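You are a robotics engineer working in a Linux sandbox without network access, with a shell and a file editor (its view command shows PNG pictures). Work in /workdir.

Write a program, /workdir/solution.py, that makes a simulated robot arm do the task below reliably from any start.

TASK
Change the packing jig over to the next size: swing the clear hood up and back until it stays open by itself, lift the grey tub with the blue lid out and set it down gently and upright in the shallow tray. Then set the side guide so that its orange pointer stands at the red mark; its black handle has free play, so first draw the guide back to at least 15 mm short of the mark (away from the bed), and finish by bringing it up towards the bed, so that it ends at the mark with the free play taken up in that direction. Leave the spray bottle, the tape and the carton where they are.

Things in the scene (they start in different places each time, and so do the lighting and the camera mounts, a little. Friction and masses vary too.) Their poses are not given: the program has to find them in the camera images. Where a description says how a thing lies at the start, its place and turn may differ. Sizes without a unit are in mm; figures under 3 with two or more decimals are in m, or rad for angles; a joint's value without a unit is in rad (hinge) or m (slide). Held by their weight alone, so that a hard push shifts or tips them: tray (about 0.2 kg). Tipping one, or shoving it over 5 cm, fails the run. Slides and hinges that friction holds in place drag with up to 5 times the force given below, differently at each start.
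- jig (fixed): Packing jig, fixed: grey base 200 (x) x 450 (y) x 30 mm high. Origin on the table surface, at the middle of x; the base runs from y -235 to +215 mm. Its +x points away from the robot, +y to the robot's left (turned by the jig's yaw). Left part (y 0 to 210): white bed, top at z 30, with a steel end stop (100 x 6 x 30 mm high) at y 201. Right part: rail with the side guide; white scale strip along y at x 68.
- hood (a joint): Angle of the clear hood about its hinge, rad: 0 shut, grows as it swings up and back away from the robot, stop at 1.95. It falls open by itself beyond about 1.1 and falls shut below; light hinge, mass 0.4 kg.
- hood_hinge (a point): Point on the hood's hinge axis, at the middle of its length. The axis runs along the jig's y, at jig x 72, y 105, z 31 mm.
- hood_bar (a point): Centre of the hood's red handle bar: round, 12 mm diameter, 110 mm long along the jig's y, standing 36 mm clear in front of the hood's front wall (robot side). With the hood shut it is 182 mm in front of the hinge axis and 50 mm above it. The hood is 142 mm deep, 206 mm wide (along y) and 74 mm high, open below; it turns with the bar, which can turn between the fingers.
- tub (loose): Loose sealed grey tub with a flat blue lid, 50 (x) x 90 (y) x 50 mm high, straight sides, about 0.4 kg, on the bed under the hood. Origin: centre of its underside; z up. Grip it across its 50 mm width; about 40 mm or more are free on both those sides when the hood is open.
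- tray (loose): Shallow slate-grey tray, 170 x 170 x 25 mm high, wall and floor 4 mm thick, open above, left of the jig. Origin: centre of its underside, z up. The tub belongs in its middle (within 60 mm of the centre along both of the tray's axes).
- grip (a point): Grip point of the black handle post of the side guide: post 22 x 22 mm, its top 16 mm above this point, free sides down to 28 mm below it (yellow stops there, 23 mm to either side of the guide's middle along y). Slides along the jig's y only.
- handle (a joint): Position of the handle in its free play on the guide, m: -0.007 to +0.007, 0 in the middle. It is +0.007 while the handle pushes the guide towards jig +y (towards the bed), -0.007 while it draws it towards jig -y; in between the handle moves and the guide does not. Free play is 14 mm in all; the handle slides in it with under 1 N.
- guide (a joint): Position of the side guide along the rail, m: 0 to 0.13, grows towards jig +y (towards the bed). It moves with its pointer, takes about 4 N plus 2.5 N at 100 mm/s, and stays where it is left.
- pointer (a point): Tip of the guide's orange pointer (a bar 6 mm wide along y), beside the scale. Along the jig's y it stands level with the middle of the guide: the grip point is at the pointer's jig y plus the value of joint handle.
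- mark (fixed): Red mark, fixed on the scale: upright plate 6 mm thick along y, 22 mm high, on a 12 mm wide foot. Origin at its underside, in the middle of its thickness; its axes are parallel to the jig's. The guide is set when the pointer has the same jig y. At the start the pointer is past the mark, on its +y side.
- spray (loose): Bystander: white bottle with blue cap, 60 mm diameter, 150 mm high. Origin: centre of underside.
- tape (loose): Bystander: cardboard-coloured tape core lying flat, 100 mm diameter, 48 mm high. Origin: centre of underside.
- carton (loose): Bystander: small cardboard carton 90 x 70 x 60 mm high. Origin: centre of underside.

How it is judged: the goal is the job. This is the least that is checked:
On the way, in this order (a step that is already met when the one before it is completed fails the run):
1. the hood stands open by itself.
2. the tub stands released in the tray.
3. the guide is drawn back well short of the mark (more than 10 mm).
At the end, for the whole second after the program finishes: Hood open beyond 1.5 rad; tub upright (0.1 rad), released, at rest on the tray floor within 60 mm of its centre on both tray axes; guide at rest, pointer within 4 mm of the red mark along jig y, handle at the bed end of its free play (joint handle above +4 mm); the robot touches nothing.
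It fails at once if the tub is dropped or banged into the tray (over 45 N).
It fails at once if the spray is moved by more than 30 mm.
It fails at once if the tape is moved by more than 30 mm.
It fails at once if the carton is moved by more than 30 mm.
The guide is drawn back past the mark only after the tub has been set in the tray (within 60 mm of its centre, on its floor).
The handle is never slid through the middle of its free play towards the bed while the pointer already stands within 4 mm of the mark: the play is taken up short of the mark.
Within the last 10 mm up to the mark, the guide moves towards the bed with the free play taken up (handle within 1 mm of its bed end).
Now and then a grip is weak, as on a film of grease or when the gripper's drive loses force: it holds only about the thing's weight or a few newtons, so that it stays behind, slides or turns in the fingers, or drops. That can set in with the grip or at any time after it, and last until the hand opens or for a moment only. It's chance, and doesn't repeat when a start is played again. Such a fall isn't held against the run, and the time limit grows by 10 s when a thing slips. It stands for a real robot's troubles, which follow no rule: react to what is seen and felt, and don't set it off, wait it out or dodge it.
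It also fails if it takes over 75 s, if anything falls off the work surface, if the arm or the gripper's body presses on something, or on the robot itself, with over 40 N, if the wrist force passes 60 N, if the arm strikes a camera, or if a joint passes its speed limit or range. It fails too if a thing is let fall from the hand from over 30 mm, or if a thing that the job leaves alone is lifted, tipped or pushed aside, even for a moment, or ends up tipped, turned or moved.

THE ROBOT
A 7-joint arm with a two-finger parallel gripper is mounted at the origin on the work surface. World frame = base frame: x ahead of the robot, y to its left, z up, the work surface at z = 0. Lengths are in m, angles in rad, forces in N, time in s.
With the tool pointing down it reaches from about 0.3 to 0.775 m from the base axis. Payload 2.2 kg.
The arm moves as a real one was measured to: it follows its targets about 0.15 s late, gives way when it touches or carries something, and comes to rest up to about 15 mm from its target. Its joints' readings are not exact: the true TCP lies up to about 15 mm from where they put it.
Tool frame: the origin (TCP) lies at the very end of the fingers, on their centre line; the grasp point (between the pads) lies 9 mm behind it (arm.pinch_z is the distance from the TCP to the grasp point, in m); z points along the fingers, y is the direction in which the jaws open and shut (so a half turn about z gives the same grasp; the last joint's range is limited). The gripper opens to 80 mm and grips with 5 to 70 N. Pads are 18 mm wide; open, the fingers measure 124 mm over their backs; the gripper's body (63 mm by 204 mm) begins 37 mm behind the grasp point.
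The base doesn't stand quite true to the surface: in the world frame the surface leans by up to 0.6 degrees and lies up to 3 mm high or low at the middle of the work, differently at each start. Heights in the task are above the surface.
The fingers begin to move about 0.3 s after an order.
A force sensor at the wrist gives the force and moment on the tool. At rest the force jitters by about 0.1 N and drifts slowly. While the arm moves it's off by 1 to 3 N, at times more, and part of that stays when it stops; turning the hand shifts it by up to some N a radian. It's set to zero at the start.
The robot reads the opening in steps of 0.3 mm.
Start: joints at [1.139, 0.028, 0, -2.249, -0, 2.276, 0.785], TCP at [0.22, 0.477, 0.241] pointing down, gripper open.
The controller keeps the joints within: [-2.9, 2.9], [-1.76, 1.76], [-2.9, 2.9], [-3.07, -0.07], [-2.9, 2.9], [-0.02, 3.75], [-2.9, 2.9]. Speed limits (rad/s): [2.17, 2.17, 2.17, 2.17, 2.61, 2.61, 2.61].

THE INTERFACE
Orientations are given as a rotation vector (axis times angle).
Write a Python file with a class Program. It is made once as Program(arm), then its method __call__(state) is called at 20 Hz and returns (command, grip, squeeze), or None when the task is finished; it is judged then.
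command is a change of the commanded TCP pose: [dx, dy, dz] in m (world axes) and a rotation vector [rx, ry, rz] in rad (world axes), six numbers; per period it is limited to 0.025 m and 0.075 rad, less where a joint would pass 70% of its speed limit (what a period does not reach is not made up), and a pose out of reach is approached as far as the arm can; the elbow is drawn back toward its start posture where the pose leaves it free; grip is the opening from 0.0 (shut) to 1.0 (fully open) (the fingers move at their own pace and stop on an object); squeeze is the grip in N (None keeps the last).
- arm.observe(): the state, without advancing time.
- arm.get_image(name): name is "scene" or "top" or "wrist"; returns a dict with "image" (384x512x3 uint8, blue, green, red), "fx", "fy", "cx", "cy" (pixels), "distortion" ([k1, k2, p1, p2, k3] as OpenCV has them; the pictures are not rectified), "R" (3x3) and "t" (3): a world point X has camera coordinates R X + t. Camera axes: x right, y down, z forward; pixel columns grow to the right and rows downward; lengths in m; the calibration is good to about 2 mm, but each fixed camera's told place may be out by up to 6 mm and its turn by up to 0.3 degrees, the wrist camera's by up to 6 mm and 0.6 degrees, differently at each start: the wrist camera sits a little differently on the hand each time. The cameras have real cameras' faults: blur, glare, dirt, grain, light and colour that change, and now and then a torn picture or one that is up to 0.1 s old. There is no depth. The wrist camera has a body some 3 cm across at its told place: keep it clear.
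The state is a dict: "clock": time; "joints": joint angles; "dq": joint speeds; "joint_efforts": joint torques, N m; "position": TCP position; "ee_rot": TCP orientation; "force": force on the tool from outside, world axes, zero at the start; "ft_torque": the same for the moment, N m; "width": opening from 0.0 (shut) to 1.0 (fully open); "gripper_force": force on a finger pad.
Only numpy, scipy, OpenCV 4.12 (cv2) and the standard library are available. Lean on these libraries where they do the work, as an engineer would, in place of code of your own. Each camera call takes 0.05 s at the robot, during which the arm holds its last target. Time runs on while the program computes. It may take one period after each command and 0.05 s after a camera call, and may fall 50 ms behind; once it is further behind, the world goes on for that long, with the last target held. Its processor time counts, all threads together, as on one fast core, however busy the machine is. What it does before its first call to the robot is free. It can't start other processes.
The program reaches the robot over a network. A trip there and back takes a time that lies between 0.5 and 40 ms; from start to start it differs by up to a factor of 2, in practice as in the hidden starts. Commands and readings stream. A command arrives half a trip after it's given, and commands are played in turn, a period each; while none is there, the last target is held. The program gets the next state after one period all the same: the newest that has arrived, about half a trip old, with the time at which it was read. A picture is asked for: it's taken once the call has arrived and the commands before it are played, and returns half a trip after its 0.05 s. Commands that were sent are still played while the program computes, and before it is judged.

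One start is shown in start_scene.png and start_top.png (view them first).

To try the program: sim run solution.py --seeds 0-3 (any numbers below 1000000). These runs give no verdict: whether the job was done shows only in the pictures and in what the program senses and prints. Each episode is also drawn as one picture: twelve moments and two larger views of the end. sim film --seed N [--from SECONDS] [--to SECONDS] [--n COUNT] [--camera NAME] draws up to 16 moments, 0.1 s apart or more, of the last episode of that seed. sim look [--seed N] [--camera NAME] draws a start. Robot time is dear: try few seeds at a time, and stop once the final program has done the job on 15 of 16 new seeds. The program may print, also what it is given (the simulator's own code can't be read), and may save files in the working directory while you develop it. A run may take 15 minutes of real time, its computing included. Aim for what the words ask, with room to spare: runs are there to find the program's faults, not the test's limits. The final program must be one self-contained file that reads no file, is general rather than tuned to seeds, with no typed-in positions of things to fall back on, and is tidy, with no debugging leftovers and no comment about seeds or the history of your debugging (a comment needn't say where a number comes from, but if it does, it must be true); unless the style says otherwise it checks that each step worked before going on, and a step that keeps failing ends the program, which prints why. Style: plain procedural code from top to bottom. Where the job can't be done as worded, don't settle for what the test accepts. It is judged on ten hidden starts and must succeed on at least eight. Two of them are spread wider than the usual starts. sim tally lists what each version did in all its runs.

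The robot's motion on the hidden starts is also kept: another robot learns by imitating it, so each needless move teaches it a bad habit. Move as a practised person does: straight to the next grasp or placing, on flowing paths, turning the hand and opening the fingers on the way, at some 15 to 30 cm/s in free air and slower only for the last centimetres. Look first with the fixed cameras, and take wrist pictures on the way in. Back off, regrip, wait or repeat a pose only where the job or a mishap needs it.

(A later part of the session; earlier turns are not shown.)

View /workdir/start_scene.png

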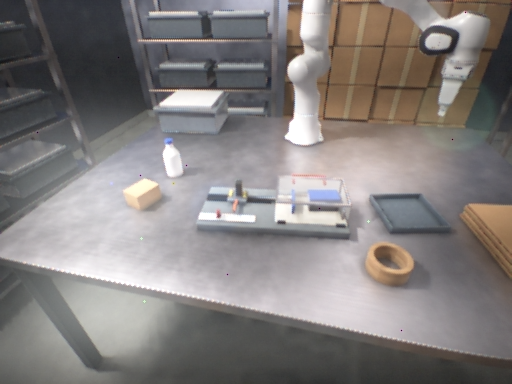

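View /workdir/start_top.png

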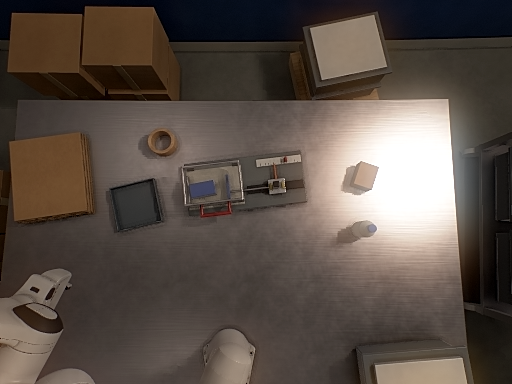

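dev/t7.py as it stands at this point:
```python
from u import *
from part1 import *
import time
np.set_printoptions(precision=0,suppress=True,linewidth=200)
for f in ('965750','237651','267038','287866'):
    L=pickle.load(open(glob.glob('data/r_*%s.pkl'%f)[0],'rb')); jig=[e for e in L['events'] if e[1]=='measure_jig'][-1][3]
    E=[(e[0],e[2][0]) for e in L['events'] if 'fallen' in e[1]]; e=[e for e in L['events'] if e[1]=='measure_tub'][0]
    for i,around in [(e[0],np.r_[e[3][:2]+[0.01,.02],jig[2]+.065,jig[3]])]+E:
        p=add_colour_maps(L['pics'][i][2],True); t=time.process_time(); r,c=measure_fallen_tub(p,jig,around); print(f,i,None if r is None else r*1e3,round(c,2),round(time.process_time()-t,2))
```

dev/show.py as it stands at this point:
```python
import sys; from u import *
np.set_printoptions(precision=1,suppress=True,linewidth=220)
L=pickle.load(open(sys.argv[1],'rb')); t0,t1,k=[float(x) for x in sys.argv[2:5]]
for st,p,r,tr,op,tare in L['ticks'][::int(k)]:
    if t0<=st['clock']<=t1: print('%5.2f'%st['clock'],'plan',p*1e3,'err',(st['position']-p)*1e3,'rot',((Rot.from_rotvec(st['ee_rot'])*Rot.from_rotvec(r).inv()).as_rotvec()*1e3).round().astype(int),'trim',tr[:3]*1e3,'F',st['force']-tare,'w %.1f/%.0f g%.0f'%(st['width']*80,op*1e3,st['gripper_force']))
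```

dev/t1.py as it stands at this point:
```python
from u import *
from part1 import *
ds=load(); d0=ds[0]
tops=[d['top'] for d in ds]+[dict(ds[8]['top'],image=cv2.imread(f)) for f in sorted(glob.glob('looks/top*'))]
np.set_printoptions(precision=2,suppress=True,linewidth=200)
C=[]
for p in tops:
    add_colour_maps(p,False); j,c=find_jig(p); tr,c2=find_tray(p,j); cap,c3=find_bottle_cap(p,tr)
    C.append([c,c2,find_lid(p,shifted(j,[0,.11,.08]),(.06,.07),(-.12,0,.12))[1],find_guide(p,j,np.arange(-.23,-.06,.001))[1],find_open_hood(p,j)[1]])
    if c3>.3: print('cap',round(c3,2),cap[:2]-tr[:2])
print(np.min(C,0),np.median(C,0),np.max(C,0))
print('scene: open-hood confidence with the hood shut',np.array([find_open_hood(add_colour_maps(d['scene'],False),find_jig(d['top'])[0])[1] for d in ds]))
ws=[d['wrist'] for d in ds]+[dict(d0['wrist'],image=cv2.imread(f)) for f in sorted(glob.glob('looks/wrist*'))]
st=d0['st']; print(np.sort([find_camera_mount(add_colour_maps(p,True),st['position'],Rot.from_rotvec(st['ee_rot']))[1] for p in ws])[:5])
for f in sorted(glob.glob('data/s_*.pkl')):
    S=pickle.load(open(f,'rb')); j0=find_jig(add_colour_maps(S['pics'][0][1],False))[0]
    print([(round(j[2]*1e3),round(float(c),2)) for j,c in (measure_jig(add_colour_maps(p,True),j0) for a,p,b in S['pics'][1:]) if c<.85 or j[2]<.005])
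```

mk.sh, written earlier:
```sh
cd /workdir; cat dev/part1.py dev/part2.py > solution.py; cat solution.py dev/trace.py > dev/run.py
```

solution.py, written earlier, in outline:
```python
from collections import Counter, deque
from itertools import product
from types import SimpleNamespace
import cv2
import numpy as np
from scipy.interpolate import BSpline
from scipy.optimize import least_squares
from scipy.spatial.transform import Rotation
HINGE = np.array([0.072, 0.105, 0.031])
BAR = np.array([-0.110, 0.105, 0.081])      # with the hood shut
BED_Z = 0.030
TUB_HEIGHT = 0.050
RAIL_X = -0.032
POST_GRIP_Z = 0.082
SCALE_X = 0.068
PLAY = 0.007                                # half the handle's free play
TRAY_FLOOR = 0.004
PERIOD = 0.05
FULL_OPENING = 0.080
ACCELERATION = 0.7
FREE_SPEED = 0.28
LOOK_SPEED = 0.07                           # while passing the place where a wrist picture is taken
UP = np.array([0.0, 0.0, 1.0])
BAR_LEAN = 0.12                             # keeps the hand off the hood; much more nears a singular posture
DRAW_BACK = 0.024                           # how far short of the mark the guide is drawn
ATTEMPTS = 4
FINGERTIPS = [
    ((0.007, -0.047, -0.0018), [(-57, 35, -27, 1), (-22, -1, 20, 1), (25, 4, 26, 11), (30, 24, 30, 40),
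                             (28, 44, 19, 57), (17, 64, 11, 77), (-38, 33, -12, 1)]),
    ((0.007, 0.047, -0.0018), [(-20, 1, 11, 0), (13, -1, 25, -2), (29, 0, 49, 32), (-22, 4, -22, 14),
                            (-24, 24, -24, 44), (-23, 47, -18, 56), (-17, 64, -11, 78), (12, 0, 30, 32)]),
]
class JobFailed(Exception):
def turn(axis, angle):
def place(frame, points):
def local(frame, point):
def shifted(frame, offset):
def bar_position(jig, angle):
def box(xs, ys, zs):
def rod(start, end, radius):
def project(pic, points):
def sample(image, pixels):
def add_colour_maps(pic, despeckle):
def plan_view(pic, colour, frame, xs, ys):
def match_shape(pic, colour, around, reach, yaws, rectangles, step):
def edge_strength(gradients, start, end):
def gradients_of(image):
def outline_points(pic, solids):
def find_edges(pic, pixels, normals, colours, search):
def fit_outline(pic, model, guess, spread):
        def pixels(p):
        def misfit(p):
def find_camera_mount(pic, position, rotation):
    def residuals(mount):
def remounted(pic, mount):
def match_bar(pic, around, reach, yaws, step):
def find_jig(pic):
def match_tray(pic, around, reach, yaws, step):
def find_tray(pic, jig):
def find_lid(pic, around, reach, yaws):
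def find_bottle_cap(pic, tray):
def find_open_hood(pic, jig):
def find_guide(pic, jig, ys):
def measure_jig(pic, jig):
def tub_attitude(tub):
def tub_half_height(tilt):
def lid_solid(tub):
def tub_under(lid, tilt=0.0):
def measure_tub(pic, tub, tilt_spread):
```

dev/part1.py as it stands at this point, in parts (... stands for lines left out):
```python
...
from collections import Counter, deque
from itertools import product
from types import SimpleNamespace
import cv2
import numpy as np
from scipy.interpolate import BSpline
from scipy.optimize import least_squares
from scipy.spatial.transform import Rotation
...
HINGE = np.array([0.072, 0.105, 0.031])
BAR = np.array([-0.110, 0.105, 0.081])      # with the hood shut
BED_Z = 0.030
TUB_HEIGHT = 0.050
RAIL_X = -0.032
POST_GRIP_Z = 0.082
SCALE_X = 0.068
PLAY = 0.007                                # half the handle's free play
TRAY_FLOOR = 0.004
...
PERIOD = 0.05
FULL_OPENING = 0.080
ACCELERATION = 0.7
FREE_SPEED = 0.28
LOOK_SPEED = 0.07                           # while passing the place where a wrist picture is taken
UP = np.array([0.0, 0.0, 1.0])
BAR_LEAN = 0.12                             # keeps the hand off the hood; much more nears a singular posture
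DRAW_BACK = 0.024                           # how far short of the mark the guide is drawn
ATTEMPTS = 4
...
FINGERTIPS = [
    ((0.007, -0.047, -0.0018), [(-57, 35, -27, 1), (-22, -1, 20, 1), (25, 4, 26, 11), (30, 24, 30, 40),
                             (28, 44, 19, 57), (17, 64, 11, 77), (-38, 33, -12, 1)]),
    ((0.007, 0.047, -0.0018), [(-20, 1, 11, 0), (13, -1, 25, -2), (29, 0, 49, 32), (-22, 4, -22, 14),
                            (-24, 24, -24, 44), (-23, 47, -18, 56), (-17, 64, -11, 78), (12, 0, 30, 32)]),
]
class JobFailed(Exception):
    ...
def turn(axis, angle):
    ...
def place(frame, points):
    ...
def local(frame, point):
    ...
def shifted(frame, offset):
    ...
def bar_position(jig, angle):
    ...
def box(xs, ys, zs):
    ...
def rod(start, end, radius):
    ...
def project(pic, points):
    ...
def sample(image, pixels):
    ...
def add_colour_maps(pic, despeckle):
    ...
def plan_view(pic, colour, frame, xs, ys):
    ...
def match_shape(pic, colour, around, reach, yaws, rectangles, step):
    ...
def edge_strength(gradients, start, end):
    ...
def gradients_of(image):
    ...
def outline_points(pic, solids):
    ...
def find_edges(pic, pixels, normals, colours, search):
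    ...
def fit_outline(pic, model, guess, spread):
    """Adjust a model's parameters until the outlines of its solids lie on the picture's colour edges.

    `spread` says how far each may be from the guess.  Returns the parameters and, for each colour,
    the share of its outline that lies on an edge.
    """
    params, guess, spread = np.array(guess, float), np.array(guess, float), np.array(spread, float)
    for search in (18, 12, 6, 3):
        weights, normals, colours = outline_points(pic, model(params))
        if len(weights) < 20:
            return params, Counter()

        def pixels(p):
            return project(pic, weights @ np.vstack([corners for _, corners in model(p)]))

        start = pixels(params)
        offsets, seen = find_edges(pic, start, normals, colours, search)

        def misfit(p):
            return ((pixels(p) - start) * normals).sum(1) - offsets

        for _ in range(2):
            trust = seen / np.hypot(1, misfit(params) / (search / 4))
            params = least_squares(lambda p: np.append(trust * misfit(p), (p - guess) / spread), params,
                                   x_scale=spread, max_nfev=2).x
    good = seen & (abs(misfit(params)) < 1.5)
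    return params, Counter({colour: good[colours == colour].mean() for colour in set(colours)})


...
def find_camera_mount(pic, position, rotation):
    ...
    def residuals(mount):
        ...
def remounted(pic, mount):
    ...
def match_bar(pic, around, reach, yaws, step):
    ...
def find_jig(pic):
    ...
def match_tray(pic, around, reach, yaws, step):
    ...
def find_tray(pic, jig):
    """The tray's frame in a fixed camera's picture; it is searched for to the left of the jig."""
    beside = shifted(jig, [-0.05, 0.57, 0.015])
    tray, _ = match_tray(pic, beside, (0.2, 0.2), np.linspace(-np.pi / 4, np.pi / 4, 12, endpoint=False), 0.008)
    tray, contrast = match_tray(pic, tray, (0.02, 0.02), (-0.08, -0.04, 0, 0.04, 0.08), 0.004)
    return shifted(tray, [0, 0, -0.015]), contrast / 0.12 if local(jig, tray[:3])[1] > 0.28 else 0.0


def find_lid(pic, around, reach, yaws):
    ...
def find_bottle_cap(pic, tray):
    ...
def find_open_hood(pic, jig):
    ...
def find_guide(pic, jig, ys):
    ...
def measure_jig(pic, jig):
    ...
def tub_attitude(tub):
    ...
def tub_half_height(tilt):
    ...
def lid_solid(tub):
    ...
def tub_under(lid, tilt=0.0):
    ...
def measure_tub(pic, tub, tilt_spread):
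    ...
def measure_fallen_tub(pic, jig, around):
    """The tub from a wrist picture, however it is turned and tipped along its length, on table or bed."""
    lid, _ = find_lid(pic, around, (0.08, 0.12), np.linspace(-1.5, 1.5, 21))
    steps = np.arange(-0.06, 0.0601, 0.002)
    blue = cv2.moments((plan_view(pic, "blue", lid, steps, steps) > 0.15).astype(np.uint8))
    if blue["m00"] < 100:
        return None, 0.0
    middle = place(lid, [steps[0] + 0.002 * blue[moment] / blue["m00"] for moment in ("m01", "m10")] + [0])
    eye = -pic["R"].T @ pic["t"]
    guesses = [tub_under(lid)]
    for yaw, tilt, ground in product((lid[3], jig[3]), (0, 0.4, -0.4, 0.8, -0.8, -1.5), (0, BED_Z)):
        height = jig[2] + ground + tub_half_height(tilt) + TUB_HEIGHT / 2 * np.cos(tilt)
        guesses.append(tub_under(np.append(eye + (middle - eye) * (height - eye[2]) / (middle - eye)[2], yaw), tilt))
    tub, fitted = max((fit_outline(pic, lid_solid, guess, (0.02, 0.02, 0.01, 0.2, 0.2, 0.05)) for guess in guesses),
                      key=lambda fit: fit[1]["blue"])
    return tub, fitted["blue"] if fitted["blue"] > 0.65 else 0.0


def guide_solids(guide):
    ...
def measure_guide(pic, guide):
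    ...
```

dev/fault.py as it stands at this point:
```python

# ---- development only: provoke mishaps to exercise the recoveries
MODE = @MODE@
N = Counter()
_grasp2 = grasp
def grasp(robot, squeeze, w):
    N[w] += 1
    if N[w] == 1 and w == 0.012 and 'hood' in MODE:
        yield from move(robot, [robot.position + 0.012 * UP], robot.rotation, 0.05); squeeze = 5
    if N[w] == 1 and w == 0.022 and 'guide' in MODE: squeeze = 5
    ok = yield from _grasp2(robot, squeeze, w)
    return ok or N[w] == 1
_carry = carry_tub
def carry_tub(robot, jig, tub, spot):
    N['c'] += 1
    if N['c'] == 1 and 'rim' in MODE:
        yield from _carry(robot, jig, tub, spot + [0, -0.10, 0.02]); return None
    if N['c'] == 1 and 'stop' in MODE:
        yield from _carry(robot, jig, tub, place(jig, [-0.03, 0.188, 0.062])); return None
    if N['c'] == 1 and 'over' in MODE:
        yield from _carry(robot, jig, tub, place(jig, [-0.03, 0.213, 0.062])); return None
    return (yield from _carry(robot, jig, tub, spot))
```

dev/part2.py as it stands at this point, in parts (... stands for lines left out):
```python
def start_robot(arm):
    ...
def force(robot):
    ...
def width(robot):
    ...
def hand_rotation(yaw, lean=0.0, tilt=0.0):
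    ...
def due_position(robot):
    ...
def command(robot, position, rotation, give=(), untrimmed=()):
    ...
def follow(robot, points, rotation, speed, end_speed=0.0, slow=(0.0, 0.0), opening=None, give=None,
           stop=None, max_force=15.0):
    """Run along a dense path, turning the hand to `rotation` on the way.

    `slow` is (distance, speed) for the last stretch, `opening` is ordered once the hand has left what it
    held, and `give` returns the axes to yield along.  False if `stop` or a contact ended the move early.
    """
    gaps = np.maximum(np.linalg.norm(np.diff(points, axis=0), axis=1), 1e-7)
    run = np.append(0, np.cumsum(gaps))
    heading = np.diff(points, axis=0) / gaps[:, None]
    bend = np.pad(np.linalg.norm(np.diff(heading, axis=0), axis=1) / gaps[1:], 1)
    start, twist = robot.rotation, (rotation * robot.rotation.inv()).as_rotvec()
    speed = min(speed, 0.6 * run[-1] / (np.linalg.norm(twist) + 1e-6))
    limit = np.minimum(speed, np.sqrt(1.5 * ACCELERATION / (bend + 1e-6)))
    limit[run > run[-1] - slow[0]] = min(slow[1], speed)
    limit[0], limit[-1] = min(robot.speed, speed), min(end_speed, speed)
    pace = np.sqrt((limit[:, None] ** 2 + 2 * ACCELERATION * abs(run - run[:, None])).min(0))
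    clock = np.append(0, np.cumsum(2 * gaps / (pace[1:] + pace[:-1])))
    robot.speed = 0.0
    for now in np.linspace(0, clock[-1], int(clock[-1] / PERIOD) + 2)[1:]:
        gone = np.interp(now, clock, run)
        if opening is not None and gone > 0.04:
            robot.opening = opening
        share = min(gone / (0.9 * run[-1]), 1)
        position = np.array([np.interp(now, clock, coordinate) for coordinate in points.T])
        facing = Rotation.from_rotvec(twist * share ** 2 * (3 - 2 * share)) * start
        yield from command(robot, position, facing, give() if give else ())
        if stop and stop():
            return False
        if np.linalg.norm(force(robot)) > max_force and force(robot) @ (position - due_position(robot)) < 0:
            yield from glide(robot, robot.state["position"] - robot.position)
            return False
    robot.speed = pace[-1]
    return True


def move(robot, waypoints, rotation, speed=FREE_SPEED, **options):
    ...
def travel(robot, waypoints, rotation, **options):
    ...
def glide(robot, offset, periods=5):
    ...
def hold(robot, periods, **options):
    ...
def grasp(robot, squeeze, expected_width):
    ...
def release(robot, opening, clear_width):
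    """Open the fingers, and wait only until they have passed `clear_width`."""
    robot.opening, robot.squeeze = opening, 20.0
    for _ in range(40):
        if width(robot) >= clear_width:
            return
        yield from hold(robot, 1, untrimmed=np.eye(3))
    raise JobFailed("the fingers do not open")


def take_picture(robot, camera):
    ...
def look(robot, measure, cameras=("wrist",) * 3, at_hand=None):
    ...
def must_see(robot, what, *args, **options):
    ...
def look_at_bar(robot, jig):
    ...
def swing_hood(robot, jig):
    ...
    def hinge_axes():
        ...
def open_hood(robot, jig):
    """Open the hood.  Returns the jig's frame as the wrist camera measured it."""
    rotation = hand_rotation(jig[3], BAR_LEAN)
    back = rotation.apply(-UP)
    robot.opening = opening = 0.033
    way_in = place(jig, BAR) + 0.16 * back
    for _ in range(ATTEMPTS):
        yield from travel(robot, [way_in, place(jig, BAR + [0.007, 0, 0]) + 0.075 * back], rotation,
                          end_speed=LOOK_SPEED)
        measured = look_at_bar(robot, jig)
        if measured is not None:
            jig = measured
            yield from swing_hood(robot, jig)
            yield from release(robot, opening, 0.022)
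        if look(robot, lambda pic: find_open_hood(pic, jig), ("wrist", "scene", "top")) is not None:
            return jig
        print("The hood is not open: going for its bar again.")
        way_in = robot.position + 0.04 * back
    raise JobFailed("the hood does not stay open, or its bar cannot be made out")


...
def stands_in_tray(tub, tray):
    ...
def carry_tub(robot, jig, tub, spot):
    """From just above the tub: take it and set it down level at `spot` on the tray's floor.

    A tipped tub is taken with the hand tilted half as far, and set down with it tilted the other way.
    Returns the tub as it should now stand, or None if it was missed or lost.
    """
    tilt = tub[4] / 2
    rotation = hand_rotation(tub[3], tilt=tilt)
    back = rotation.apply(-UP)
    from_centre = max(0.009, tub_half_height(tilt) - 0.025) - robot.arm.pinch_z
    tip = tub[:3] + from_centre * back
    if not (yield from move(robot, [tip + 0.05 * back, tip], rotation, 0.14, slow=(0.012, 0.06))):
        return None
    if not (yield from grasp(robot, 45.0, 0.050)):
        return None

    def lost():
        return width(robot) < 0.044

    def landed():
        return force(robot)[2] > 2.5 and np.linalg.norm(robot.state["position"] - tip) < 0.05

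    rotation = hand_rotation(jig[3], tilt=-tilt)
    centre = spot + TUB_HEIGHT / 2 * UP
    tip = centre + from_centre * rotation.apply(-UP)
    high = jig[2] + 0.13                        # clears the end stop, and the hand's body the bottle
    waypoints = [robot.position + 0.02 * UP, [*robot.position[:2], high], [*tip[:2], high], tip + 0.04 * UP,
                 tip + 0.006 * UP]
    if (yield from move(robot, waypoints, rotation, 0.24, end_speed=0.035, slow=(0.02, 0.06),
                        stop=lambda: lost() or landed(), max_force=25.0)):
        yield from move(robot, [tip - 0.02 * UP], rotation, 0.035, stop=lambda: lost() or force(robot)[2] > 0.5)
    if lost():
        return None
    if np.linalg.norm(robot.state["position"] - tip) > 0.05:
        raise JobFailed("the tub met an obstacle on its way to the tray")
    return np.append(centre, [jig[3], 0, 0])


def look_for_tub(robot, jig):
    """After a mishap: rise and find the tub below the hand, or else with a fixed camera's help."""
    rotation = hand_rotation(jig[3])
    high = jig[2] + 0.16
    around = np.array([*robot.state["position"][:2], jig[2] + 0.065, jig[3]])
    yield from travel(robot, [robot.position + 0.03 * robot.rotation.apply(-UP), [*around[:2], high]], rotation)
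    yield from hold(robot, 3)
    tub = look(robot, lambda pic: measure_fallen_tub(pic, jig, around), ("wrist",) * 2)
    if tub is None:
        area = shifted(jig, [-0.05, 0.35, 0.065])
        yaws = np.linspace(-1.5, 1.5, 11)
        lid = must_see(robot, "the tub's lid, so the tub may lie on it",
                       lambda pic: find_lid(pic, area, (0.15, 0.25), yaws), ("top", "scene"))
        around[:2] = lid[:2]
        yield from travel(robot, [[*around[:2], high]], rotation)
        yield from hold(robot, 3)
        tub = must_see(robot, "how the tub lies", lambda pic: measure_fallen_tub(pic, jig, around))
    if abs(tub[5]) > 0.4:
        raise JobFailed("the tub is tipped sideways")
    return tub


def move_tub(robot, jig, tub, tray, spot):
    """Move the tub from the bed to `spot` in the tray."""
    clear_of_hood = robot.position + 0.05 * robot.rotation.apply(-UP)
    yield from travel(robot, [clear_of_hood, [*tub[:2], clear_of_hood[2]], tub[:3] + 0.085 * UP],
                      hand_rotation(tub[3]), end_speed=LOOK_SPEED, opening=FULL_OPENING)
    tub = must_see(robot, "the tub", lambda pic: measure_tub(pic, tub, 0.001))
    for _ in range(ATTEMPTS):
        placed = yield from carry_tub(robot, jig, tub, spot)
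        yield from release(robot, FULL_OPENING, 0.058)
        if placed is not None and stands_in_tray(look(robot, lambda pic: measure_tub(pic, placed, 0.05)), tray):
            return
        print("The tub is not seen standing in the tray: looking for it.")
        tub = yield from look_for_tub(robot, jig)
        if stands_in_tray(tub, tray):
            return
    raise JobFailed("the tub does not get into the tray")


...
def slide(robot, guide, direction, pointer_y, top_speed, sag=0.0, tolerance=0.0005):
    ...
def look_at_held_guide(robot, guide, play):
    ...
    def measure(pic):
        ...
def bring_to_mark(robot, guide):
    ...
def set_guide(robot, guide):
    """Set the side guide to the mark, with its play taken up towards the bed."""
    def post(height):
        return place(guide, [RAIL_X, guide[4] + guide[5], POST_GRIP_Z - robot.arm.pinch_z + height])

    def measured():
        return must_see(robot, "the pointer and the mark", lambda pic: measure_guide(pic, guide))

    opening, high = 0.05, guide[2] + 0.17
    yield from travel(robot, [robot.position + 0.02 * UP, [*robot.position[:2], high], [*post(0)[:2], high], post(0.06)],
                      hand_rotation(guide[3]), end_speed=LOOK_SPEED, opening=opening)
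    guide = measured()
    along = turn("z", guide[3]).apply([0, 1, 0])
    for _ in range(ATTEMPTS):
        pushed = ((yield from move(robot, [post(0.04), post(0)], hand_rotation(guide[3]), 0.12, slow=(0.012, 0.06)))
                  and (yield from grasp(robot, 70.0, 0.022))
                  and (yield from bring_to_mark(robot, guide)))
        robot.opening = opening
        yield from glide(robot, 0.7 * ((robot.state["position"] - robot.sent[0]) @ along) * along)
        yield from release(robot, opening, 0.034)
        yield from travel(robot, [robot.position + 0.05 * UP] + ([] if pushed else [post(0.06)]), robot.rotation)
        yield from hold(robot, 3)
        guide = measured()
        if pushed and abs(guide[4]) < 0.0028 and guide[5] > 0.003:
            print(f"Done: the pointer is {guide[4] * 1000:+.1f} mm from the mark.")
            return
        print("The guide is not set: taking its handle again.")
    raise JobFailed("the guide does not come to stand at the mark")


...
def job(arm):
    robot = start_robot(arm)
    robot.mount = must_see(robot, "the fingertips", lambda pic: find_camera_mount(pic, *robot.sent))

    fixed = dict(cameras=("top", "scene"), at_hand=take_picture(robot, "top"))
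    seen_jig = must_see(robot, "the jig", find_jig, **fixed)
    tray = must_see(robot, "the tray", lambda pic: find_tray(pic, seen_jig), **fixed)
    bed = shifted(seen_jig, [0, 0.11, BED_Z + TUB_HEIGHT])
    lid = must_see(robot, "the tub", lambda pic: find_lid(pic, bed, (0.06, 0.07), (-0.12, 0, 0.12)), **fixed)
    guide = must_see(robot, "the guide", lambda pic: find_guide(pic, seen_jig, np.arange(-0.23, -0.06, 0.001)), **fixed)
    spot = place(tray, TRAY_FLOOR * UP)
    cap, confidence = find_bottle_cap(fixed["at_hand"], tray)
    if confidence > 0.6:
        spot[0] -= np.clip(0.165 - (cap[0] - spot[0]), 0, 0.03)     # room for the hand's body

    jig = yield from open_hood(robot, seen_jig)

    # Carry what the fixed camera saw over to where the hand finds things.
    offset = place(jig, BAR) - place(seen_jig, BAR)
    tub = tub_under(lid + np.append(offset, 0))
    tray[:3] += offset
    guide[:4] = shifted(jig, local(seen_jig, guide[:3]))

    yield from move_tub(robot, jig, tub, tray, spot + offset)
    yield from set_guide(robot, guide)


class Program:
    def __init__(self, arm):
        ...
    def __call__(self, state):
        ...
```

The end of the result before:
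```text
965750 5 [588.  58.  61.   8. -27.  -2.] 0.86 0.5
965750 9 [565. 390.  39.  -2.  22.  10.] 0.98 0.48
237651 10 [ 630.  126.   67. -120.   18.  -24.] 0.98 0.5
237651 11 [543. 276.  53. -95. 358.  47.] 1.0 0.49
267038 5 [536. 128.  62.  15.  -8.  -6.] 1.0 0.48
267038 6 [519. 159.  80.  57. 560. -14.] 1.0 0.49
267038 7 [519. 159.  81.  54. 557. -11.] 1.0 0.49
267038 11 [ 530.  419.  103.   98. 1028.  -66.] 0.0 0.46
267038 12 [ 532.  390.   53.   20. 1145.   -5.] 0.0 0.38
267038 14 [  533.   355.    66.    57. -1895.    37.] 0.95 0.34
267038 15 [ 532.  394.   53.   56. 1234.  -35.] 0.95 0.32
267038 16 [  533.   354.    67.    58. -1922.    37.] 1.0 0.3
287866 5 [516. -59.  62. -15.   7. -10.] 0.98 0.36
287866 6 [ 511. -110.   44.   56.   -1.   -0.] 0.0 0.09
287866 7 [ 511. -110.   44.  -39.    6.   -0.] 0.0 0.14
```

```bash
cd /workdir; python3 - <<'E'
s=open('dev/part1.py').read()
s=s.replace('''    return tub, fitted["blue"] if fitted["blue"] > 0.65 else 0.0
''','''    sight = eye - tub[:3] - tub_attitude(tub).apply(TUB_HEIGHT / 2 * UP)
    facing = tub_attitude(tub).apply(UP) @ sight / np.linalg.norm(sight)        # a lid seen edge-on fits anything
    return tub, fitted["blue"] if fitted["blue"] > 0.65 and facing > 0.15 else 0.0
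''')
open('dev/part1.py','w').write(s)
s=open('dev/fault.py').read()
s=s.replace("    return (yield from _carry(robot, jig, tub, spot))","""    if N['c'] == 1 and 'end' in MODE:
        t = tub.copy(); t[4] = 1.4
        yield from _carry(robot, jig, t, spot + [0, 0, 0.024]); return None
    return (yield from _carry(robot, jig, tub, spot))""")
open('dev/fault.py','w').write(s)
E
sh dev/mk.sh; python3 dev/t7.py | awk '{print $1,$2,$(NF-1)}' | tr '\n' ';'
f(){ sed "s/@MODE@/'$1'/" dev/fault.py | cat dev/run.py - > dev/f_$2.py; sim run dev/f_$2.py --seeds $2; }
f "stop" 8; f end 9
```

```text
965750 5 0.86;965750 9 0.98;237651 10 0.98;237651 11 1.0;267038 5 1.0;267038 6 1.0;267038 7 1.0;267038 11 0.0;267038 12 0.0;267038 14 0.0;267038 15 0.0;267038 16 0.0;287866 5 0.98;287866 6 0.0;287866 7 0.0;seed 8: ran (27.23 s, 0.22 s of it while the program computed)
  peaks (forces smoothed over 0.04 s; joint_speed as a share of its limit): {'wrist_N': 13.68, 'joint_speed': 0.48}
  printed:
    2.19 measure_jig [561.1 -14.1   5.2  57.9] c=1.00 red=1.00 warm=1.00
    2.27 measure_jig [561.1 -13.6   5.6  57.9] c=1.00 red=1.00 warm=1.00
    3.90 grasp True err [-0.7  0.4 -0. ] F [-2.2 -0.6  3.4] w 11.1
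    6.85 find_open_hood [738.9  77.8 189.4  57.9] c=0.99 
    8.28 measure_tub [535.4 128.6  62.8  14.5  -0.1  -0. ] c=1.05 blue=1.00
    9.96 grasp True err [-1.   0.2  1.7] F [-1.3  0.3  1.7] w 49.6
    The tub is not seen standing in the tray: looking for it.
    12.11 measure_fallen_tub [545.7 129.7  62.6  15.1   8.8   9.7] c=1.00 blue=0.28
    14.21 grasp True err [-0.7 -0.9  1.5] F [-2.6 -0.7  2.2] w 49.6
    17.26 measure_tub [529.6 382.8  36.3  53.  -18.7 -10. ] c=0.88 blue=0.83
    19.98 measure_guide [ 574.8 -184.     7.8   55.5   43.     2.5] c=0.72 red=0.57 warm=1.00
    21.52 grasp True err [-0.4  0.4  1. ] F [-1.9  0.1  3.4] w 21.3
    23.02 measure_guide [ 575.7 -181.6    8.5   51.1  -29.5   -2. ] c=0.94 red=0.79 warm=0.99
    24.55 measure_guide [ 575.1 -181.7    8.4   49.5    0.     7. ] c=0.91 red=0.97 warm=0.91
    25.83 measure_guide [ 574.6 -182.9    7.6   49.4    0.2    7. ] c=0.96 red=1.00 warm=0.96
    Done: the pointer is +0.2 mm from the mark.
    data/r_1799216411734.pkl
seed 8 drawn, picture: /workdir/pics/film_39_8.png
1 run
seed 9: ran (32.32 s, 0.15 s of it while the program computed)
  peaks (forces smoothed over 0.04 s; joint_speed as a share of its limit): {'wrist_N': 12.3, 'joint_speed': 0.7}
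  printed:
    2.77 measure_jig [ 543.1 -200.     4.8   60.5] c=0.98 red=0.98 warm=0.72
    2.86 measure_jig [ 543.4 -200.3    4.1   60.1] c=1.00 red=1.00 warm=0.72
    4.55 grasp True err [-0.3  0.6 -1.5] F [-5.   2.   6.2] w 11.1
    7.40 find_open_hood [ 721.  -108.5  187.9   60.1] c=1.02 
    8.84 measure_tub [515.7 -58.9  61.9 -15.4   0.   -0. ] c=1.03 blue=0.98
    10.99 grasp True err [-0.3 -1.1  0.1] F [-1.  -0.2 -0.3] w 49.3
    The tub is not seen standing in the tray: looking for it.
    16.09 measure_fallen_tub [  496.5   248.8    54.1    30.3 -1564.2     1. ] c=1.00 blue=1.00
    18.59 grasp True err [-0.5  0.6 -0.1] F [ 0.9  0.2 -0.5] w 49.6
    21.99 measure_tub [504.9 218.5  33.1  50.1 -13.7  -0.8] c=0.50 blue=0.45
    21.99 measure_tub [504.9 218.3  33.   47.1  -7.4  -1.1] c=0.50 blue=0.45
    21.99 measure_tub [504.9 218.   32.8  46.4  -4.1  -1.6] c=0.50 blue=0.45
    25.12 measure_guide [ 554.5 -354.1    7.    64.5   18.6    7. ] c=0.89 red=1.00 warm=0.89
    26.67 grasp True err [0.  0.2 0.5] F [ 0.8  0.  -0.2] w 21.6
    27.92 measure_guide [ 555.1 -352.5    9.    57.3  -26.7   -7. ] c=0.99 red=0.91 warm=0.99
    29.57 measure_guide [ 555.2 -352.3    8.2   58.9    0.1    7. ] c=0.97 red=0.97 warm=0.97
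    30.91 measure_guide [ 554.1 -353.     7.4   55.8    0.5    7. ] c=0.98 red=1.00 warm=0.98
    Done: the pointer is +0.5 mm from the mark.
    data/r_1799216442421.pkl
seed 9 drawn, picture: /workdir/pics/film_40_9.png
1 run
```

```bash
cd /workdir; python3 dev/show.py data/r_1799216411734.pkl 9.8 12.3 1; sim run dev/f_8.py --seeds 8 | tail -15
```

View /workdir/pics/film_40_9.png

```text
 9.81 plan [535.4 128.6  63. ] err [-1.   0.2  1.7] rot [ 7 15 11] trim [ 3.9  0.3 -1.2] F [ 0.5 -0.3  0.2] w 57.9/0 g0
 9.86 plan [535.4 128.6  63. ] err [-0.8  0.2  1.5] rot [ 7 13  9] trim [ 3.9  0.3 -1.4] F [ 0.4 -0.3  0.1] w 52.8/0 g0
 9.91 plan [535.4 128.6  63. ] err [-0.6  0.2  1.3] rot [ 7 13  8] trim [ 3.9  0.3 -1.5] F [-0.5 -0.1 -1.5] w 49.6/0 g45
 9.96 plan [535.4 128.6  64. ] err [-0.6  0.2  0.3] rot [ 6 12  7] trim [ 3.9  0.2 -1.7] F [-1.3  0.3  1.7] w 49.6/0 g45
10.01 plan [535.4 128.6  66.3] err [-0.6  0.2 -2. ] rot [ 6 12  6] trim [ 4.   0.2 -1.8] F [-1.4  0.8  1.4] w 49.6/0 g45
10.06 plan [535.4 128.6  70.5] err [-0.5  0.2 -6.2] rot [ 5 12  5] trim [ 4.   0.2 -1.9] F [-1.7  0.6  1.7] w 49.6/0 g45
10.11 plan [535.4 128.6  76.3] err [ -0.2   0.2 -11.9] rot [ 5 10  3] trim [ 4.   0.2 -2. ] F [-1.5 -0.   1.2] w 49.6/0 g24
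10.16 plan [535.4 128.6  83.7] err [ -0.1   0.2 -19.3] rot [ 4 10  1] trim [ 4.   0.2 -2. ] F [-1.6  0.2  0.8] w 49.6/0 g17
10.21 plan [535.4 128.6  92.8] err [ -0.1   0.2 -28.4] rot [ 4 10 -3] trim [ 3.9  0.2 -2. ] F [-1.5  0.4  0.1] w 49.6/0 g17
10.26 plan [535.4 128.6 103.5] err [  0.1   0.2 -38.9] rot [ 3  9 -7] trim [ 3.8  0.2 -1.8] F [-0.8 -0.1 -2.1] w 49.6/0 g17
10.31 plan [535.4 128.8 113.9] err [  0.9   0.2 -48.3] rot [  3   7 -12] trim [ 3.6  0.2 -1.7] F [-0.9 -0.  -2.8] w 49.6/0 g17
10.36 plan [534.8 130.4 122.4] err [  3.2  -1.1 -53.9] rot [  4   1 -15] trim [ 3.4  0.1 -1.5] F [-1.1 -0.1 -3.4] w 49.6/0 g17
10.41 plan [533.6 133.7 128.6] err [  6.9  -3.8 -54.7] rot [  6  -8 -18] trim [ 3.2  0.1 -1.4] F [-0.7  0.7 -3.4] w 49.6/0 g17
10.46 plan [532.  138.5 132.8] err [ 11.4  -7.8 -50.8] rot [  8 -19 -19] trim [ 3.   0.1 -1.2] F [-0.6  0.1 -3.4] w 49.3/0 g17
10.51 plan [532.  138.5 132.8] err [ 13.4  -7.2 -40.7] rot [  9 -25 -17] trim [ 3.   0.1 -1.2] F [-0.2  0.  -1.8] w 42.9/80 g0
10.56 plan [532.  138.5 132.8] err [ 15.   -6.3 -28.9] rot [ 10 -31 -15] trim [ 3.   0.1 -1.2] F [ 0.3 -0.6 -0. ] w 33.1/80 g0
10.61 plan [532.  138.5 132.8] err [ 15.3  -4.5 -17.2] rot [ 12 -34 -11] trim [ 3.   0.1 -1.2] F [ 1.2 -0.1  1.3] w 23.2/80 g0
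10.66 plan [532.  138.5 132.8] err [14.5 -1.5 -7.2] rot [ 13 -34  -7] trim [ 3.   0.1 -1.2] F [0.7 0.8 2.3] w 13.4/80 g0
10.71 plan [532.  138.5 132.8] err [12.8  1.4 -0.3] rot [ 14 -33  -4] trim [ 3.   0.1 -1.2] F [0.6 0.4 2.5] w 5.1/80 g0
10.76 plan [532.  138.5 132.8] err [10.7  3.3  2.8] rot [ 14 -31  -2] trim [ 3.   0.1 -1.2] F [0.1 0.5 1.6] w 1.6/80 g0
10.81 plan [532.  138.5 132.8] err [8.8 3.9 2.9] rot [ 13 -29   0] trim [ 3.   0.1 -1.2] F [-0.2  0.4  1.1] w 0.6/80 g0
10.86 plan [532.  138.5 132.8] err [7.  3.5 1.2] rot [ 12 -26   0] trim [ 3.   0.1 -1.2] F [-0.  -0.4 -0.3] w 1.0/80 g0
10.91 plan [532.  138.5 132.8] err [ 5.4  3.  -0.5] rot [ 10 -22   0] trim [ 3.   0.1 -1.2] F [-0.5 -0.4 -0.7] w 3.8/80 g0
10.96 plan [532.  138.5 132.8] err [ 4.6  2.8 -1.5] rot [ 10 -20   1] trim [ 3.   0.1 -1.2] F [-0.2 -0.3 -0.4] w 8.0/80 g0
11.01 plan [532.  138.5 132.8] err [ 4.4  2.7 -1.9] rot [  9 -19   1] trim [ 3.   0.1 -1.2] F [ 0.4  0.1 -0.2] w 12.7/80 g0
11.06 plan [532.  138.5 132.8] err [ 4.4  2.7 -1.9] rot [  9 -19   1] trim [ 3.   0.1 -1.2] F [ 0.4 -0.1  0.1] w 17.8/80 g0
11.11 plan [532.  138.5 132.8] err [ 4.4  2.7 -1.9] rot [  9 -19   1] trim [ 3.   0.1 -1.2] F [ 0.3 -0.2 -0.2] w 22.6/80 g0
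11.16 plan [532.  138.5 132.8] err [ 4.4  2.7 -1.9] rot [  9 -19   1] trim [ 3.   0.1 -1.2] F [ 0.3  0.1 -0.1] w 27.7/80 g0
11.21 plan [532.  138.5 132.8] err [ 4.4  2.7 -1.9] rot [  9 -19   1] trim [ 3.   0.1 -1.2] F [ 0.4 -0.1  0.1] w 32.4/80 g0
11.26 plan [532.  138.5 132.8] err [ 4.4  2.6 -1.9] rot [  8 -19   1] trim [ 3.   0.1 -1.2] F [ 0.3  0.  -0.2] w 37.5/80 g0
11.31 plan [532.  138.5 132.8] err [ 4.4  2.6 -1.9] rot [  8 -19   1] trim [ 3.   0.1 -1.2] F [0.2 0.1 0. ] w 42.6/80 g0
11.36 plan [532.  138.5 132.8] err [ 4.3  2.6 -1.9] rot [  8 -19   1] trim [ 3.   0.1 -1.2] F [ 0.4 -0.3 -0.2] w 47.4/80 g0
11.41 plan [532.  138.5 132.8] err [ 4.2  2.5 -2. ] rot [  7 -18   1] trim [ 3.   0.1 -1.2] F [ 0.4 -0.  -0.1] w 52.5/80 g0
11.46 plan [532.  138.5 132.8] err [ 3.9  2.4 -2.1] rot [  7 -17   1] trim [ 3.   0.1 -1.2] F [ 0.4 -0.1 -0.2] w 57.6/80 g0
11.51 plan [532.  138.5 133.6] err [ 3.7  2.3 -3.1] rot [  6 -16   1] trim [ 2.6 -0.2 -0.9] F [ 0.4 -0.1 -0. ] w 62.3/80 g0
11.56 plan [532.  138.5 136.1] err [ 3.4  2.2 -5.7] rot [  6 -15   0] trim [ 2.2 -0.4 -0.6] F [ 0.5 -0.1 -0.1] w 67.4/80 g0
11.61 plan [532.  138.5 140.3] err [ 3.1  2.1 -9.9] rot [  5 -14  -2] trim [ 1.9 -0.6 -0.4] F [ 0.5 -0.2  0. ] w 72.2/80 g0
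11.66 plan [532.2 138.7 146.1] err [  2.7   1.9 -15.8] rot [  5 -13  -6] trim [ 1.8 -0.7 -0.3] F [ 0.4 -0.3 -0.2] w 77.0/80 g0
11.71 plan [532.6 138.9 153.1] err [  2.2   1.6 -22.8] rot [  4 -11 -12] trim [ 1.7 -0.8 -0.2] F [ 0.  -0.3 -0.3] w 78.9/80 g0
11.76 plan [533.3 139.3 158.9] err [  1.8   1.3 -28. ] rot [  4 -10 -16] trim [ 1.6 -0.8 -0.1] F [ 0.1 -0.1 -0.4] w 79.5/80 g0
11.81 plan [534.1 139.9 162.9] err [  1.7   0.9 -30.5] rot [  3  -9 -16] trim [ 1.5 -0.8 -0. ] F [ 0.1 -0.6 -0.5] w 79.8/80 g0
11.86 plan [535.1 140.5 165.1] err [  1.8   0.6 -29.8] rot [  2  -8 -15] trim [ 1.4 -0.9  0.2] F [ 0.1 -0.3 -1.4] w 79.8/80 g0
11.91 plan [535.6 140.8 165.6] err [  2.7   0.5 -25.5] rot [  2  -8 -14] trim [ 1.2 -0.9  0.4] F [ 0.3 -0.8 -1.1] w 80.1/80 g0
11.96 plan [535.6 140.8 165.6] err [  4.1   0.9 -19.3] rot [  1  -9 -13] trim [ 1.1 -0.9  0.5] F [ 0.9  0.5 -0.5] w 80.1/80 g0
12.01 plan [535.6 140.8 165.6] err [  5.1   1.2 -12.6] rot [  1  -9 -13] trim [ 0.9 -1.   0.6] F [0.8 0.3 0.1] w 80.1/80 g0
12.06 plan [535.6 140.8 165.6] err [ 5.6  1.3 -6.6] rot [  2  -9 -13] trim [ 0.8 -1.   0.7] F [ 1.5 -0.4  0.2] w 80.1/80 g0
12.11 plan [535.8 140.7 164.8] err [ 5.3  1.5 -1.6] rot [  2  -9 -13] trim [ 0.7 -1.   0.6] F [0.7 0.4 1.4] w 80.1/80 g0
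    8.28 measure_tub [535.4 128.6  62.8  14.5  -0.1  -0. ] c=1.05 blue=1.00
    9.96 grasp True err [-1.   0.2  1.7] F [-1.3  0.3  1.7] w 49.6
    The tub is not seen standing in the tray: looking for it.
    13.01 measure_fallen_tub [519.  159.2  81.   53.9 555.9 -10.7] c=1.00 blue=0.46
    15.25 grasp True err [-1.6 -1.2  1.7] F [-1.6 -1.1  2.1] w 49.3
    18.10 measure_tub [528.7 379.9  38.2  66.  -47.7 -25.2] c=0.89 blue=0.84
    20.82 measure_guide [ 574.6 -182.9    8.5   52.4   42.3    2.5] c=0.77 red=0.62 warm=0.98
    22.36 grasp True err [-0.2  0.7  0.9] F [-2.1  0.4  3.2] w 21.3
    23.86 measure_guide [ 575.7 -181.5    8.6   50.4  -29.    -3. ] c=0.97 red=0.87 warm=0.97
    25.39 measure_guide [ 575.1 -181.8    8.4   50.3    0.1    7. ] c=0.94 red=0.97 warm=0.94
    26.68 measure_guide [ 574.6 -182.8    7.7   49.6    0.2    7. ] c=0.96 red=1.00 warm=0.96
    Done: the pointer is +0.2 mm from the mark.
    data/r_1799216477778.pkl
seed 8 drawn, picture: /workdir/pics/film_41_8.png
1 run
```

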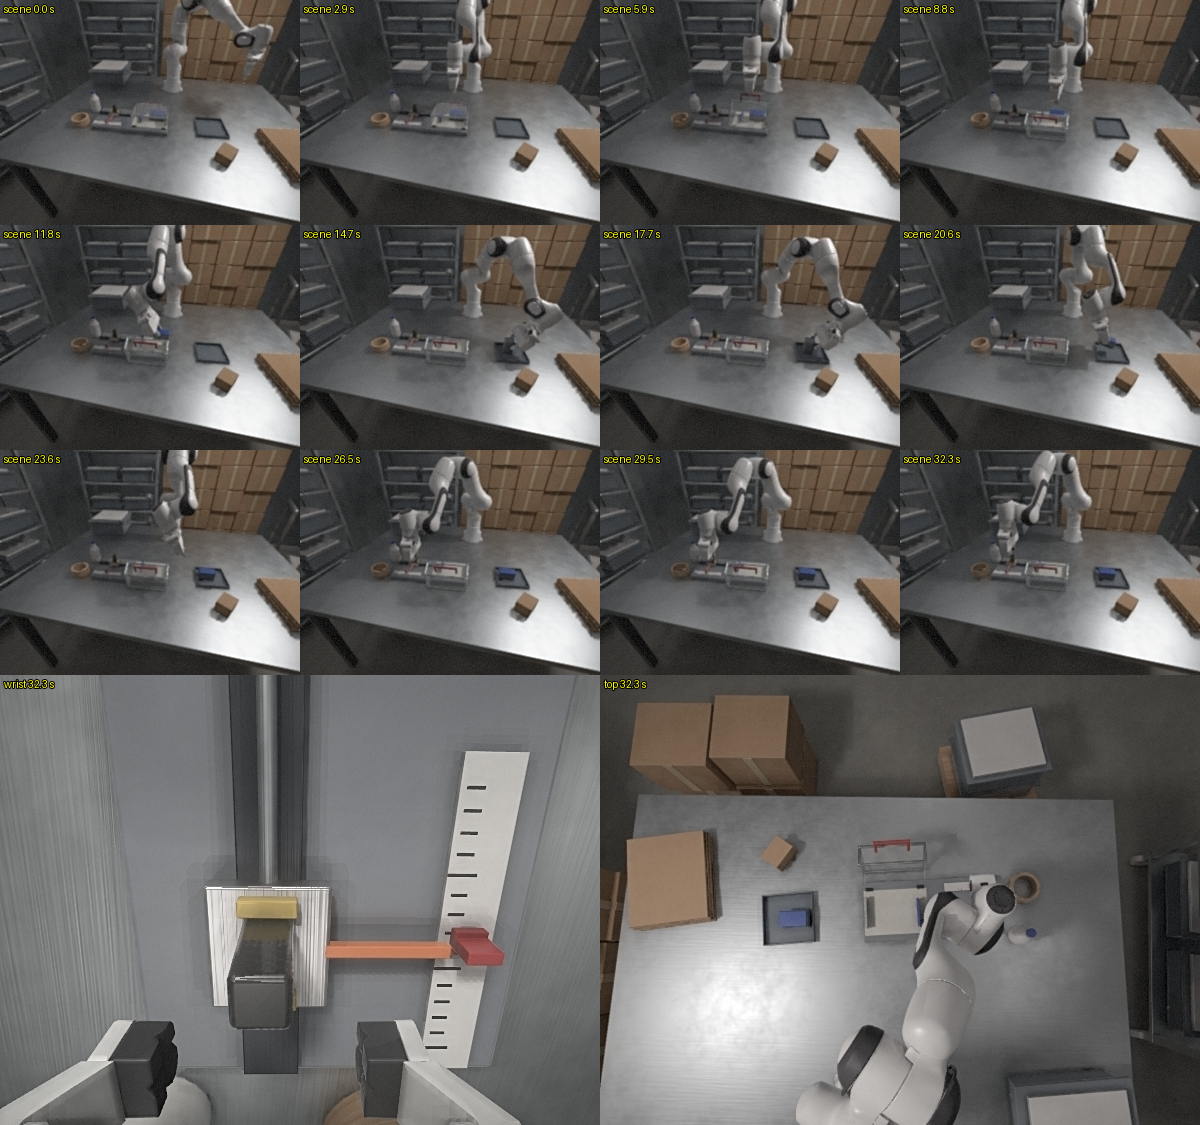

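```bash
cd /workdir; python3 - <<'E'
s=open('dev/part1.py').read()
s=s.replace("[-0.05, 0.57, 0.015]","[-0.05, 0.55, 0.015]").replace("match_tray(pic, beside, (0.2, 0.2),","match_tray(pic, beside, (0.2, 0.22),")
open('dev/part1.py','w').write(s)
s=open('dev/part2.py').read()
old=s[s.index("    def lost():"):s.index("def look_for_tub")]
s=s.replace(old,'''    rotation = hand_rotation(jig[3], tilt=-tilt)
    centre = spot + TUB_HEIGHT / 2 * UP
    tip = centre + from_centre * rotation.apply(-UP)
    carried = deque([force(robot)[2]], maxlen=16)

    def lost():
        return width(robot) < 0.044

    def near_floor():
        return np.linalg.norm(robot.state["position"] - tip) < 0.045

    def borne_up(by):
        return force(robot)[2] > np.median(carried) + by

    def carry_ends():
        if not near_floor():
            carried.append(force(robot)[2])
        return lost() or (near_floor() and borne_up(6.0))

    high = jig[2] + 0.13                        # the tub clears the end stop, the hand's body the bottle
    waypoints = [robot.position + 0.02 * UP, [*robot.position[:2], high], [*tip[:2], high],
                 tip + 0.04 * UP, tip + 0.006 * UP]
    yield from move(robot, waypoints, rotation, 0.24, end_speed=0.035, slow=(0.02, 0.06), stop=carry_ends,
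                    max_force=25.0)
    if lost():
        return None
    if not near_floor():
        raise JobFailed("the tub met an obstacle on its way to the tray")
    yield from move(robot, [tip - 0.02 * UP], rotation, 0.035, stop=lambda: lost() or borne_up(4.0))
    return np.append(centre, [jig[3], 0, 0])


''')
s=s.replace("robot.opening, robot.squeeze = opening, 20.0","robot.opening = opening")
s=s.replace('''    for _ in range(2):
        if not (yield from slide(robot, guide, -1, -DRAW_BACK, 0.08, tolerance=0.002)):''','''    for _ in range(2):
        if not (yield from slide(robot, guide, -1, min(-DRAW_BACK, guide[4] - 0.006), 0.08, tolerance=0.002)):''')
s=s.replace("robot.position + 0.05 * robot.rotation.apply(-UP)","robot.position + 0.04 * robot.rotation.apply(-UP)")
s=s.replace("opening, high = 0.05,","opening, high = 0.044,").replace("release(robot, opening, 0.034)","release(robot, opening, 0.032)")
s=s.replace('''    robot.mount = must_see(robot, "the fingertips", lambda pic: find_camera_mount(pic, *robot.sent))
''','''    mount = look(robot, lambda pic: find_camera_mount(pic, robot.position, robot.rotation))
    if mount is None:
        print("The fingertips cannot be made out: using the wrist camera as told.")
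    else:
        robot.mount = mount
''')
open('dev/part2.py','w').write(s)
E
sh dev/mk.sh; python3 dev/t1.py | sed -n '5,7p'
cat > dev/kin.py <<'E'
import sys; sys.path.insert(0,'.')
import solution as S
from solution import *
DH=[(0,.333,0),(0,0,-np.pi/2),(0,.316,np.pi/2),(.0825,0,np.pi/2),(-.0825,.384,-np.pi/2),(0,0,np.pi/2),(.088,0,np.pi/2)]
def fk(q):
    T=np.eye(4);Z=[];P=[]
    for (a,d,al),t in zip(DH,q):
        ca,sa,c,s=np.cos(al),np.sin(al),np.cos(t),np.sin(t)
        T=T@np.array([[c,-s,0,a],[s*ca,c*ca,-sa,-d*sa],[s*sa,c*sa,ca,d*ca],[0,0,0,1]]);Z.append(T[:3,2]);P.append(T[:3,3])
    p=T[:3,3]+T[:3,2]*.2192; R=Rotation.from_matrix(T[:3,:3])*turn('z',-np.pi/4)
    return p,R,np.array([np.r_[np.cross(z,p-o),z] for z,o in zip(Z,P)]).T
q0=np.array([1.139,.028,0,-2.249,0,2.276,.785])
def run(jig):
    q=q0.copy(); p,R,_=fk(q); robot=SimpleNamespace(position=p,rotation=R,speed=0,opening=0,arm=SimpleNamespace(pinch_z=.0088),state={'force':np.zeros(3),'width':.15},tare=0)
    log=[]
    def command(r,p,R,*a,**k):
        nonlocal q; o=q.copy(); r.position,r.rotation=p,R; r.state['position']=p
        for i in range(3):
            pp,RR,J=fk(q); Ji=np.linalg.pinv(J); q=q+Ji@np.r_[p-pp,(R*RR.inv()).as_rotvec()]+(i==0)*(np.eye(7)-Ji@J)@(q0-q)*.02
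        log.append(np.r_[abs(q-o).max()/.05,q]); yield
    S.command=command
    def g(*a): return True; yield
    S.grasp=g
    rot=hand_rotation(jig[3],S.BAR_LEAN); back=rot.apply(-UP); b=place(jig,BAR)
    list(move(robot,[b+.16*back,b+.075*back],rot)); list(swing_hood(robot,jig)); L=np.array(log)
    return 'v%.2f q4[%.2f %.2f] q7 %.1f'%(L[:,0].max(),L[:,4].min(),L[:,4].max(),L[:,7].min())
for lean in (.12,.05):
    S.BAR_LEAN=lean
    for x in (.46,.52,.68): print(lean,x,[run(np.array([x,y,0,a])) for y,a in((-.28,-.25),(-.12,.25),(.06,-.25))])
E
python3 dev/kin.py
```

```text
[0.83 1.02 0.88 1.36 0.  ] [0.88 1.71 0.95 3.27 0.  ] [0.92 2.5  0.98 5.18 0.01]
scene: open-hood confidence with the hood shut [0.   0.05 0.01 0.04 0.04 0.   0.08 0.   0.   0.01 0.01 0.  ]
[0.88 0.91 0.92 0.92 0.93]
0.12 0.46 ['v8.77 q4[-2.94 -1.72] q7 -1.5', 'v3.73 q4[-3.03 -2.08] q7 -1.3', 'v0.58 q4[-2.72 -1.84] q7 -0.4']
0.12 0.52 ['v1.85 q4[-2.83 -1.42] q7 -1.3', 'v35.35 q4[-2.90 -0.28] q7 -1.4', 'v0.68 q4[-2.56 -1.55] q7 -0.4']
0.12 0.68 ['v34.83 q4[-2.59 1.40] q7 -1.0', 'v1.31 q4[-2.61 -1.19] q7 -1.5', 'v1.38 q4[-2.31 -0.66] q7 -0.3']
0.05 0.46 ['v3.75 q4[-2.89 -1.65] q7 -1.3', 'v2.48 q4[-2.96 -2.03] q7 -1.2', 'v0.64 q4[-2.68 -1.77] q7 -0.5']
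0.05 0.52 ['v1.24 q4[-2.79 -1.33] q7 -1.2', 'v3.39 q4[-2.84 -1.78] q7 -1.6', 'v0.71 q4[-2.51 -1.47] q7 -0.5']
0.05 0.68 ['v334.46 q4[-15.26 -0.34] q7 -1.0', 'v1.11 q4[-2.57 -1.09] q7 -1.4', 'v24.15 q4[-2.30 0.44] q7 -0.3']
```

```bash
cd /workdir; python3 - <<'E'
s=open('dev/kin.py').read()
s=s[:s.index('for lean in')].replace("@(q0-q)*.02","@(q0-q)*K").replace("def run(jig):","def run(jig,K=.02,bow=None,raw=False):").replace("[b+.16*back,b+.075*back]","([] if bow is None else bow(p,b+.16*back))+[b+.16*back,b+.075*back]").replace("    return 'v%","    if raw: return L\n    return 'v%").replace("'v%.2f q4[%.2f %.2f] q7 %.1f'%(L[:,0].max(),L[:,4].min(),L[:,4].max(),L[:,7].min())","'%.1f@%d/%.2f'%(L[:,0].max(),L[:,0].argmax(),L[:,4].min())")
open('dev/kin.py','w').write(s)
E
cat > dev/k2.py <<'E'
from kin import *
import pickle
np.set_printoptions(precision=2,suppress=True,linewidth=200)
L=pickle.load(open('data/r_1799215968146.pkl','rb'))
for t in (2.0,2.8,4.5,5.6,7.2): print(t,min(L['ticks'],key=lambda k:abs(k[0]['clock']-t))[0]['joints'])
for K in (0,.005,.02,.05):
    R=run(np.array([.5317,-.197,.003,-.071]),K,raw=True); print(K,R[:,0].max()); print(R[[32,47,62,80,-1],1:])
E
python3 dev/k2.py
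```

```text
2.0 [ 0.64 -0.46 -0.41 -2.82 -0.33  2.42 -0.11]
2.8 [ 0.48 -0.25 -0.72 -2.76 -0.26  2.68 -0.72]
4.5 [ 0.25  0.21 -0.36 -2.65  0.43  2.94 -1.23]
5.6 [ 0.18  0.04 -0.36 -2.56  0.08  2.75 -0.99]
7.2 [-0.01  0.58 -0.16 -1.63  0.12  2.36 -0.95]
0 2.661389459348289
[[ 0.72 -0.53 -0.47 -2.82 -0.4   2.4  -0.06]
 [ 0.69 -0.27 -0.94 -2.71 -0.41  2.64 -0.61]
 [ 0.87  0.13 -1.   -2.68  0.41  2.85 -1.21]
 [ 0.86  0.16 -0.98 -2.61  0.43  2.8  -1.22]
 [ 0.44  0.76 -0.75 -1.55  0.63  2.19 -1.2 ]]
0.005 2.597135727334509
[[ 0.72 -0.53 -0.47 -2.82 -0.4   2.4  -0.06]
 [ 0.69 -0.27 -0.94 -2.71 -0.41  2.64 -0.61]
 [ 0.86  0.13 -0.98 -2.68  0.4   2.85 -1.21]
 [ 0.78  0.14 -0.91 -2.62  0.37  2.8  -1.18]
 [ 0.35  0.71 -0.62 -1.56  0.51  2.23 -1.14]]
0.02 2.4108841151612785
[[ 0.72 -0.53 -0.48 -2.82 -0.4   2.4  -0.06]
 [ 0.69 -0.27 -0.94 -2.71 -0.41  2.64 -0.61]
 [ 0.82  0.12 -0.95 -2.69  0.37  2.86 -1.19]
 [ 0.57  0.11 -0.72 -2.62  0.27  2.82 -1.1 ]
 [ 0.17  0.65 -0.39 -1.57  0.32  2.28 -1.04]]
0.05 2.1076124398486837
[[ 0.73 -0.53 -0.48 -2.82 -0.41  2.4  -0.05]
 [ 0.68 -0.27 -0.93 -2.71 -0.4   2.64 -0.61]
 [ 0.75  0.11 -0.89 -2.69  0.33  2.86 -1.16]
 [ 0.33  0.1  -0.49 -2.63  0.18  2.82 -1.04]
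 [ 0.06  0.62 -0.24 -1.58  0.2   2.3  -0.98]]
```

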